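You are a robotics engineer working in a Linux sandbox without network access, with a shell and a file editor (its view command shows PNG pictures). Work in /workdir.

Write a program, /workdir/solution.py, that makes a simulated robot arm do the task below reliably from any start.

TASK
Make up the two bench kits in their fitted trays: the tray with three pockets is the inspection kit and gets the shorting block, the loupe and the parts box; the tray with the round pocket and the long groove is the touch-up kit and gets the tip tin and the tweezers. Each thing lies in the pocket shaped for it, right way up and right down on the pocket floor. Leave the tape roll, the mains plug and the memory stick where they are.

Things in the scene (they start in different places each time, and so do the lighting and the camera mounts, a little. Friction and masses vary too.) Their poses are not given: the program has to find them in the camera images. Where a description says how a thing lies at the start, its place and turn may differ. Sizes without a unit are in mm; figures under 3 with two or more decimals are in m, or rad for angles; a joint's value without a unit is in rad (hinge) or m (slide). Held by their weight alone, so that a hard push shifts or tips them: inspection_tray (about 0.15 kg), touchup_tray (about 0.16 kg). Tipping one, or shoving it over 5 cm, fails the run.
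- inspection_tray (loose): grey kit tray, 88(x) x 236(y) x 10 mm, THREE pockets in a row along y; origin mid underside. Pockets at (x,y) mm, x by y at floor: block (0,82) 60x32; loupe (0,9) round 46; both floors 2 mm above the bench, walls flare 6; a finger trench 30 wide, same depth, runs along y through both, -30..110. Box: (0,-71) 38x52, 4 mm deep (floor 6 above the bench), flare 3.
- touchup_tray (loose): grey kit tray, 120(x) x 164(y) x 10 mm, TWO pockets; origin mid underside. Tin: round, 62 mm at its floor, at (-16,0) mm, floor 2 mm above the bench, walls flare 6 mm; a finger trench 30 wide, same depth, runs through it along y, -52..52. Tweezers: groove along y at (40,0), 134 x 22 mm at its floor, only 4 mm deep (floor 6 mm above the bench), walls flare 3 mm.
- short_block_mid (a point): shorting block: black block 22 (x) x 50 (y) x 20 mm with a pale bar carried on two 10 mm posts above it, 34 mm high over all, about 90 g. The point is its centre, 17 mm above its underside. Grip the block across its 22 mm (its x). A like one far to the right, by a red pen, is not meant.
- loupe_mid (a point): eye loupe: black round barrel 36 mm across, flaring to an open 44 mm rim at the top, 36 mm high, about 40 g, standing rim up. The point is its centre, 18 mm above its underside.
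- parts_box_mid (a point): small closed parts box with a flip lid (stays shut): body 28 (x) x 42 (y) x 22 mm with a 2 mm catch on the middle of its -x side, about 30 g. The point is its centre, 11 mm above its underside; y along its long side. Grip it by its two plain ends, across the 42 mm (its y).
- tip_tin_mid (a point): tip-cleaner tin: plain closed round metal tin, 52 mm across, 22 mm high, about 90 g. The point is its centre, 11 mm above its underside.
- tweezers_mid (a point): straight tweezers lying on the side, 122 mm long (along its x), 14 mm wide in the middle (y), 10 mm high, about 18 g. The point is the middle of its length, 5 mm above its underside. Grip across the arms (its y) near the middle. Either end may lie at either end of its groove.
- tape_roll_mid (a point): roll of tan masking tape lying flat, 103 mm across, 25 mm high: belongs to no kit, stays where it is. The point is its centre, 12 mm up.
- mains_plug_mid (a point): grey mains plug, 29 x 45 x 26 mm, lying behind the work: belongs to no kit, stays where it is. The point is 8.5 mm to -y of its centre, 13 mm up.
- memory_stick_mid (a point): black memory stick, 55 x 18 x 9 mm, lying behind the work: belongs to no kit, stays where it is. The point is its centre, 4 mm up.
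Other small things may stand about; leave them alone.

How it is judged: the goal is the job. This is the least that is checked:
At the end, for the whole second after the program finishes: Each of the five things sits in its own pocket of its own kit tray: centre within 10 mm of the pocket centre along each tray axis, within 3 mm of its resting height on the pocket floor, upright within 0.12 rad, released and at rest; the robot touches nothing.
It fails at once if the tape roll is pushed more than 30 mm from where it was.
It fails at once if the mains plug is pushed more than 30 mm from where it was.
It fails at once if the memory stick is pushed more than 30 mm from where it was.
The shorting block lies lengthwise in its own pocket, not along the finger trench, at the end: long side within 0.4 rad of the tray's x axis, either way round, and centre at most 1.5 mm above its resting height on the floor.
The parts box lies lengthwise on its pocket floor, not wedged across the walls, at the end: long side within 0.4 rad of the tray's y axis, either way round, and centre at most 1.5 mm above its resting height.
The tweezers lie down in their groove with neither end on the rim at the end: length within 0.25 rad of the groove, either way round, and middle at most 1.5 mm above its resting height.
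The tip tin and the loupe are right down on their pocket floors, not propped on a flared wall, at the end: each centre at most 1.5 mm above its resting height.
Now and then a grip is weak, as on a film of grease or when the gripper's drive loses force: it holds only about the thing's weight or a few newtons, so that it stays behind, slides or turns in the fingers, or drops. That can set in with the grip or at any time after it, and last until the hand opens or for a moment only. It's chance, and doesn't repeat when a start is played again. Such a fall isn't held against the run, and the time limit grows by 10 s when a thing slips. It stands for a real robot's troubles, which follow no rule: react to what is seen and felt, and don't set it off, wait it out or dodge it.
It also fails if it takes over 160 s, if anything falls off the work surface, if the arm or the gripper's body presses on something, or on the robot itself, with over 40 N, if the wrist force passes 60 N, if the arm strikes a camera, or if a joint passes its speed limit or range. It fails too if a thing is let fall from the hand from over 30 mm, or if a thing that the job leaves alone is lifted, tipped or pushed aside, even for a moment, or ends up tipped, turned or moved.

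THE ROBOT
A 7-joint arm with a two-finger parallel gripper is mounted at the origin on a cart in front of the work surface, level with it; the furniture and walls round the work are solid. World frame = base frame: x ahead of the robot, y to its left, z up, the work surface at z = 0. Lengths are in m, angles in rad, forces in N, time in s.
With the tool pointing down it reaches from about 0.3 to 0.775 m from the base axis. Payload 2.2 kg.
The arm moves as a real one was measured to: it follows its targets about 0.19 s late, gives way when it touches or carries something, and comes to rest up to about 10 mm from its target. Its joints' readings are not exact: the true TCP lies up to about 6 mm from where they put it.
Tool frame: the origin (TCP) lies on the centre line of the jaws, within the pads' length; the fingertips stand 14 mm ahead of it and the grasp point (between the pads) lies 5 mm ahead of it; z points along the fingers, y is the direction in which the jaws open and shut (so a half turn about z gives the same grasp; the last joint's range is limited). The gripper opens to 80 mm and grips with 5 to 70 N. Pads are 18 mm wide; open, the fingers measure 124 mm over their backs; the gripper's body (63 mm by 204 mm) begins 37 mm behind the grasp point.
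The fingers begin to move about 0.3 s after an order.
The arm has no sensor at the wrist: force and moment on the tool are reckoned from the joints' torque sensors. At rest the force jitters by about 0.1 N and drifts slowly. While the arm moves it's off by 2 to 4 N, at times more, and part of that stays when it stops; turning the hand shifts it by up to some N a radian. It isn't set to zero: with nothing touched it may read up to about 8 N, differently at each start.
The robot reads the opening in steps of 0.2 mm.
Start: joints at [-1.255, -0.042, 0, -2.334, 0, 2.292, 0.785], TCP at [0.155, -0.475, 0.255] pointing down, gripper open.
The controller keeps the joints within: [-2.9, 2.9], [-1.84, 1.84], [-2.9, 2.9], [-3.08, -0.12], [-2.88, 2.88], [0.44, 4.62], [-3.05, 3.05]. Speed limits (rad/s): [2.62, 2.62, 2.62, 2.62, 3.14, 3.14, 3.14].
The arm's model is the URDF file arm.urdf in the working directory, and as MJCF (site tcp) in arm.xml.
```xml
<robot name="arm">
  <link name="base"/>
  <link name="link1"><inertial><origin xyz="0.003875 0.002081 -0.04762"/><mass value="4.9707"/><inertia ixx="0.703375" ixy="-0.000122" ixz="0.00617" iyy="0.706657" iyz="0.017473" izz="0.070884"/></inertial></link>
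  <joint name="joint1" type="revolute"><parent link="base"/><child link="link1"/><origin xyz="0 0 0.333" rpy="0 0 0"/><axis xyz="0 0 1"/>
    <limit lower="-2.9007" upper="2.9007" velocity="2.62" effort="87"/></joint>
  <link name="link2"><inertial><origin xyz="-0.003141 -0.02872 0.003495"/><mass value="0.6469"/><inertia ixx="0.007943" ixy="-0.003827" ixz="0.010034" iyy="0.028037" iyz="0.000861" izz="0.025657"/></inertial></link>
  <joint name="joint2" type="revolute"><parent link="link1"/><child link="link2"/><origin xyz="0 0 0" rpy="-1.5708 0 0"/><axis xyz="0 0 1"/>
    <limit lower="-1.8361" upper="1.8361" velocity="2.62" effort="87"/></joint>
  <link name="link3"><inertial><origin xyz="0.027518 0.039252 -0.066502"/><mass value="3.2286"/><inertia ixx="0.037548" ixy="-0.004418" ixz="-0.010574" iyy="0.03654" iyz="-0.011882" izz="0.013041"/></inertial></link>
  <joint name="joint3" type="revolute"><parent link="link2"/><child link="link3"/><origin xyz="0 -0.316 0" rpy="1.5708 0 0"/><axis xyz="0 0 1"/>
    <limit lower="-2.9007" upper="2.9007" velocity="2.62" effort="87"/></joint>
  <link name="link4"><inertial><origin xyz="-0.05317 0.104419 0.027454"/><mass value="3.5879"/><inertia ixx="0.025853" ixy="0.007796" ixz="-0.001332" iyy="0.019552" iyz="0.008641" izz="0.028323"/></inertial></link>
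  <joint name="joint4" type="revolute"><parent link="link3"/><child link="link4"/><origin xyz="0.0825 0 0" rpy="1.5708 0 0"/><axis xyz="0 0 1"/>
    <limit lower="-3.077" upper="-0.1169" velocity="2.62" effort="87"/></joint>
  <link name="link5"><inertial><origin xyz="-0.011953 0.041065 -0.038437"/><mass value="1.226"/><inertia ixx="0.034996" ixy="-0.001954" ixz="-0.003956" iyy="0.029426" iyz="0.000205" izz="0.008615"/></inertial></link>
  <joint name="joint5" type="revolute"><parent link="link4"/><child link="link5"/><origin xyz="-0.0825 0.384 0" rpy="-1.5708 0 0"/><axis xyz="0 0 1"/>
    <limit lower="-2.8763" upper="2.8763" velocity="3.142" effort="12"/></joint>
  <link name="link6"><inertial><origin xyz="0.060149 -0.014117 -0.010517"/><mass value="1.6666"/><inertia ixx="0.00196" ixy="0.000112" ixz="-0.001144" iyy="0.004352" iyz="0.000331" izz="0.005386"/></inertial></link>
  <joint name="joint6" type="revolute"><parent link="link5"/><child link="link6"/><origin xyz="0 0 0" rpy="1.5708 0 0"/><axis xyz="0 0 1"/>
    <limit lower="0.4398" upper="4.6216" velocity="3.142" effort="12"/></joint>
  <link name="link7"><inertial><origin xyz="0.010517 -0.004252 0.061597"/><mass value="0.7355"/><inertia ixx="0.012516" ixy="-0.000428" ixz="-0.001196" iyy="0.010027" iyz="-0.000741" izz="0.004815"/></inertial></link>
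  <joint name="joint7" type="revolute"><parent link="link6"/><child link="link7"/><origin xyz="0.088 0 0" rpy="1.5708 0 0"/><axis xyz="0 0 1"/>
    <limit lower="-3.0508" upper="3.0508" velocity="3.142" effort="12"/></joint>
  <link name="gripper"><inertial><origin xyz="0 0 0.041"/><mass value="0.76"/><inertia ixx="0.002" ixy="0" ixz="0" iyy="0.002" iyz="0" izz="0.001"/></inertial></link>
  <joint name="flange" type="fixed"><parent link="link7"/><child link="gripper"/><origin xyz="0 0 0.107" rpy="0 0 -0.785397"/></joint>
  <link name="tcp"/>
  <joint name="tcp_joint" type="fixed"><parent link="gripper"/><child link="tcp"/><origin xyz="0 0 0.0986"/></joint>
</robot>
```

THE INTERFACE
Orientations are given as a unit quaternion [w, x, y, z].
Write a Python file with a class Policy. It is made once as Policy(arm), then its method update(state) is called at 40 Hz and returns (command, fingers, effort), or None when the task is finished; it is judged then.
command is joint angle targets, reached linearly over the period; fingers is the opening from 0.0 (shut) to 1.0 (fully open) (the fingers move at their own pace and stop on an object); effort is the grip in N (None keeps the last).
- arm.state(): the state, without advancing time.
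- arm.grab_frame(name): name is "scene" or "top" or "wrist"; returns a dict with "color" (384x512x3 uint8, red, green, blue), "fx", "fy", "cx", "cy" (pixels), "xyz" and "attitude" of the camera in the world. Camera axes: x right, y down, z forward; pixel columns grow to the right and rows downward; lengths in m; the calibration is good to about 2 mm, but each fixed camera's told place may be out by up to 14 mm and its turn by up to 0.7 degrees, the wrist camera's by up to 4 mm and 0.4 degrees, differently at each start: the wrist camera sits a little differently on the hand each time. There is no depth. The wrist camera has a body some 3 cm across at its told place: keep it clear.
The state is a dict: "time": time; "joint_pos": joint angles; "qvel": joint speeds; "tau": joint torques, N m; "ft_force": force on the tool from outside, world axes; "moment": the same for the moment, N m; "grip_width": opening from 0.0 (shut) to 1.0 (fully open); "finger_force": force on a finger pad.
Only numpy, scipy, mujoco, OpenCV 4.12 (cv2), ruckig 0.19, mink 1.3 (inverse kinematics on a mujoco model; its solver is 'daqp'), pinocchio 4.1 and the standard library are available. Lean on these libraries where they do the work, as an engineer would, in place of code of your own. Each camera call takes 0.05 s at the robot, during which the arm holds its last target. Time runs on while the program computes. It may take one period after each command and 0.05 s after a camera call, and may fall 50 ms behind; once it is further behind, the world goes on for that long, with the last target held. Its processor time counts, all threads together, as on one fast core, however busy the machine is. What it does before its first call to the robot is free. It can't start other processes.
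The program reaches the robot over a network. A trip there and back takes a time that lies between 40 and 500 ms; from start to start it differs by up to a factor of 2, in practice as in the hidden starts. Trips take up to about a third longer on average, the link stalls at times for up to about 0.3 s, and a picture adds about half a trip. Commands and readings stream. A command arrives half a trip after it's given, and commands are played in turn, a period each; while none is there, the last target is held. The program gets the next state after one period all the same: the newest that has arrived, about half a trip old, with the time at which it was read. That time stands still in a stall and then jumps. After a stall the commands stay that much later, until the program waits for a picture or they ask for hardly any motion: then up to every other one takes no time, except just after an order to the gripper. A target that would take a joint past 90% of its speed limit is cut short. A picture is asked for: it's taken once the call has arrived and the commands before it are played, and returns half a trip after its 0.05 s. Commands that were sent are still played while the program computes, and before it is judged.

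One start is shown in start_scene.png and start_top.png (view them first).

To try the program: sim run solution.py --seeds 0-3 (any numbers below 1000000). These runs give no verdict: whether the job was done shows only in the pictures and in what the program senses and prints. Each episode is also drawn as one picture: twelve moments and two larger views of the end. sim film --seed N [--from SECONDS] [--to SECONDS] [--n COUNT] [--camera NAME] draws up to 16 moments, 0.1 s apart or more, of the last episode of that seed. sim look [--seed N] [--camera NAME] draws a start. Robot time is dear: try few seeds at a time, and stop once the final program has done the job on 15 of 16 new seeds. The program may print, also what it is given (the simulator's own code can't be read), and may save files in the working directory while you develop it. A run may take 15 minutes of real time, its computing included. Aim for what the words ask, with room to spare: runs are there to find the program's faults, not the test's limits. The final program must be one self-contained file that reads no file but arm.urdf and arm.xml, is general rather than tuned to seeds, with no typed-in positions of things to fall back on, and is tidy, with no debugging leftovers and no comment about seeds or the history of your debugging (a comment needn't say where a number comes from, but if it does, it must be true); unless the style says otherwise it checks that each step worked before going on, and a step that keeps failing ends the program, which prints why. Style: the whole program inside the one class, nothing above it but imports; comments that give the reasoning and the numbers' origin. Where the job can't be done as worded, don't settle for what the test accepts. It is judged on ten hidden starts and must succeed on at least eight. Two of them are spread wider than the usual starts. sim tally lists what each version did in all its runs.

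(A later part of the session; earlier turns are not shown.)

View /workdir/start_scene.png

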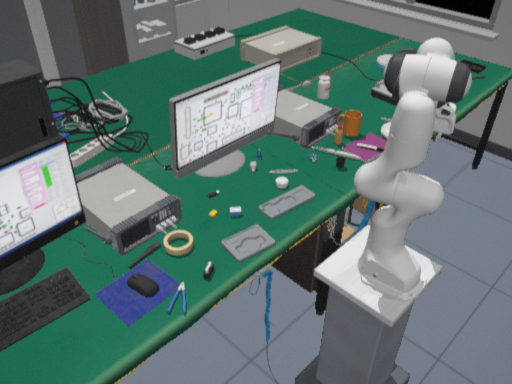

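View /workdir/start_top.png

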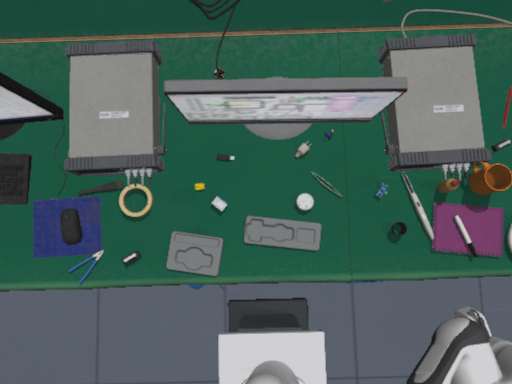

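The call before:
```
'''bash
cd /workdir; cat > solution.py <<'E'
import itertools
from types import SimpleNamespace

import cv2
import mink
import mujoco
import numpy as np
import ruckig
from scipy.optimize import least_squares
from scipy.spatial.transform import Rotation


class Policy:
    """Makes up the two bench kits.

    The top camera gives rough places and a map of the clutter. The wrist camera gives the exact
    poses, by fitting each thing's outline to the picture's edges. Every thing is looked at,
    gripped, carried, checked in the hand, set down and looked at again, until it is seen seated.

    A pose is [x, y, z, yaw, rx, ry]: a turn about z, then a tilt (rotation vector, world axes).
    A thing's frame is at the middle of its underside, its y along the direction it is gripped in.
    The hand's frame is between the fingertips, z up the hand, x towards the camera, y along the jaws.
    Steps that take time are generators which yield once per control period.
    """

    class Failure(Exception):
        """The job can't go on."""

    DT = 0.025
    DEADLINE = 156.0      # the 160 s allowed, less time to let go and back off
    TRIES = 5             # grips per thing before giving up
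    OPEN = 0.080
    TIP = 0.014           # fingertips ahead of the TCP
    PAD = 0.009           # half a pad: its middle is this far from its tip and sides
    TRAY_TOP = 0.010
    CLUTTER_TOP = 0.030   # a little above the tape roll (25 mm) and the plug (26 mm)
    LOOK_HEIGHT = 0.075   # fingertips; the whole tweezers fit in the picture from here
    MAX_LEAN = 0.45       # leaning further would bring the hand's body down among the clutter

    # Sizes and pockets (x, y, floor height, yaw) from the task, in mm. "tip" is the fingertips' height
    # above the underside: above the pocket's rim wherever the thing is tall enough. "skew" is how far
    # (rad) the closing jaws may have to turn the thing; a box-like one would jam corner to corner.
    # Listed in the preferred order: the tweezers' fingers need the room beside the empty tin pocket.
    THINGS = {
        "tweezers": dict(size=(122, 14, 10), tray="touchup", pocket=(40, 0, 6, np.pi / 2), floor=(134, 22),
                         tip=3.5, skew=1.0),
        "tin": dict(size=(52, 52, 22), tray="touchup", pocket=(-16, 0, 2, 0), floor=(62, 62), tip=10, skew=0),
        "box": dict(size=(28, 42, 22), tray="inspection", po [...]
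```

View /workdir/m.png

```text
1 block [ 0.686 -0.136] 2.0 [ 0.    -0.4   -0.45   0.004  0.009  0.012  0.012  0.049] 0.06
2 tweezers [ 0.692 -0.08 ] 3.8 [ 0.    -0.6   -0.45   0.004  0.005  0.006  0.01   0.013] 0.07
3 tweezers [0.636 0.246] 1.6 [ 0.    -0.6    0.225  0.     0.009  0.025  0.015  0.032] 0.08
3 box [ 0.522 -0.368] 1.2 [ 0.    -0.3   -0.225  0.004  0.009  0.016  0.013  0.054] 0.06
3 block [0.51  0.468] 1.3 [0.    0.    0.    0.    0.005 0.007 0.01  1.   ] 0.06
6 tin [0.662 0.258] 2.0 [ 0.    -0.     0.     0.     0.009  0.026  0.008  1.   ] 0.07
7 tweezers [0.704 0.136] 1.7 [ 0.    -0.4   -0.45   0.004  0.009  0.026  0.015  0.077] 0.08
8 box [0.632 0.256] 4.9 [4.712 0.15  0.    0.012 0.009 0.02  0.014 0.044] 0.07
10 box [0.662 0.24 ] 5.0 [ 1.571  0.    -0.45  -0.004  0.009  0.018  0.013  0.051] 0.08
10 block [0.532 0.438] 2.1 [0.    0.2   0.225 0.    0.009 0.014 0.009 0.021] 0.07
12 tweezers [0.634 0.24 ] 1.1 [ 0.     0.2   -0.45   0.     0.009  0.027  0.013  0.054] 0.1
15 block [0.644 0.216] 1.5 [ 0.    -0.4    0.225 -0.004  0.009  0.029  0.012  0.078] 0.07
18 tweezers [0.696 0.03 ] 2.6 [ 3.142 -0.8   -0.45   0.004  0.009  0.008  0.013  0.02 ] 0.07
19 tweezers [0.546 0.414] 20.0 [0.    0.    0.45  0.024 0.005 0.001 0.002 0.004] 0.09
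21 box [0.606 0.248] 1.6 [ 0.     0.15  -0.45  -0.004  0.009  0.009  0.011  0.04 ] 0.13
22 block [ 0.684 -0.136] 1.7 [ 0.    -0.4   -0.45   0.004  0.009  0.012  0.013  0.028] 0.06
25 block [0.696 0.084] 1.9 [ 0.     0.2   -0.45  -0.012  0.009  0.007  0.012  0.035] 0.06
27 tweezers [0.65  0.236] 1.7 [ 0.    -0.8    0.     0.     0.009  0.027  0.016  0.033] 0.08
28 box [ 0.56  -0.326] 1.1 [ 3.142  0.3   -0.225  0.     0.009  0.035  0.013  0.063] 0.08
28 block [ 0.68  -0.024] 1.6 [ 0.    -0.4   -0.45   0.     0.009  0.015  0.014  0.041] 0.06
29 block [0.548 0.454] 1.5 [ 0.     0.4   -0.225 -0.004  0.009  0.012  0.013  0.035] 0.06
31 box [0.682 0.22 ] 8.3 [ 4.712  0.3   -0.225  0.     0.009  0.019  0.006  0.049] 0.08
33 tweezers [0.694 0.092] 2.3 [ 0.    -0.8   -0.45   0.     0.009  0.016  0.018  0.02 ] 0.07
34 box [ 0.706 -0.14 ] 4.9 [1.571 0.15  0.225 0.    0.009 0.009 0.021 0.022] 0.07
35 tweezers [ 0.678 -0.152] 5.3 [ 0.    -0.6   -0.45  -0.012  0.009  0.003  0.012  0.009] 0.07
36 tweezers [ 0.364 -0.46 ] 1.2 [0.    0.4   0.225 0.    0.009 0.007 0.077 0.019] 0.06
36 box [0.718 0.062] 5.2 [1.571 0.3   0.225 0.    0.009 0.008 0.022 0.027] 0.06
37 tweezers [ 0.532 -0.348] 1.3 [ 0.    -0.6    0.     0.     0.009  0.02   0.013  0.052] 0.08
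38 tweezers [0.654 0.162] 5.2 [ 0.    -0.8    0.     0.004  0.009  0.006  0.021  0.004] 0.08
40 block [0.558 0.406] 4.8 [ 1.571  0.    -0.45   0.     0.009  0.007  0.013  1.   ] 0.07
42 block [0.686 0.21 ] 1.2 [ 0.     0.2    0.    -0.012  0.009  0.022  0.012  0.026] 0.07
44 block [0.7   0.082] 1.1 [ 0.    -0.2   -0.45   0.     0.009  0.014  0.016  0.047] 0.06
47 tweezers [0.56  0.332] 1.6 [ 0.    -0.4   -0.45   0.     0.009  0.014  0.016  0.016] 0.08
47 box [ 0.692 -0.162] 4.7 [ 1.571  0.    -0.45   0.     0.009  0.026  0.026  1.   ] 0.07
50 tweezers [ 0.704 -0.014] 6.2 [ 0.    -0.4   -0.45   0.004  0.005  0.005  0.006  0.008] 0.07
52 tweezers [0.604 0.242] 1.2 [ 0.    -0.4    0.    -0.004  0.009  0.028  0.012  0.063] 0.08
53 block [0.616 0.268] 1.2 [ 3.142 -0.2   -0.45   0.     0.009  0.031  0.014  0.039] 0.06
54 block [0.714 0.038] 4.8 [4.712 0.    0.225 0.    0.009 0.006 0.023 1.   ] 0.05
55 box [0.694 0.06 ] 1.8 [ 3.142 -0.3    0.225  0.     0.005  0.006  0.045  0.035] 0.06
58 block [0.664 0.102] 1.6 [ 0.     0.    -0.45   0.     0.005  0.006  0.056  1.   ] 0.06
67 tweezers [0.622 0.226] 1.3 [ 0.    -0.6    0.     0.     0.009  0.031  0.017  0.063] 0.08
67 box [ 0.674 -0.05 ] 1.4 [ 0.     0.3   -0.45   0.     0.009  0.019  0.015  0.046] 0.06
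71 tweezers [0.66  0.158] 1.2 [ 0.     0.    -0.45   0.     0.009  0.006  0.014  1.   ] 0.08
72 box [0.702 0.128] 1.2 [ 0.    -0.15  -0.45   0.     0.009  0.006  0.013  0.036] 0.07
73 box [0.526 0.36 ] 1.7 [ 3.142  0.    -0.45   0.     0.009  0.01   0.01   1.   ] 0.07
73 loupe [0.698 0.034] 1.4 [ 4.974 -0.     0.225  0.     0.005  0.006  0.037  1.   ] 0.08
75 tweezers [ 0.526 -0.358] 1.3 [3.142 0.6   0.    0.    0.009 0.036 0.015 0.022] 0.08
77 box [0.672 0.072] 1.2 [ 0.     0.3   -0.225 -0.004  0.009  0.012  0.014  0.043] 0.06
79 block [0.542 0.428] 4.4 [ 1.571  0.    -0.225  0.     0.009  0.017  0.022  1.   ] 0.07
12.747242733999997 [1.658 1.661 1.67  1.691 1.703 1.719 1.728 1.75  1.75  1.768]
```

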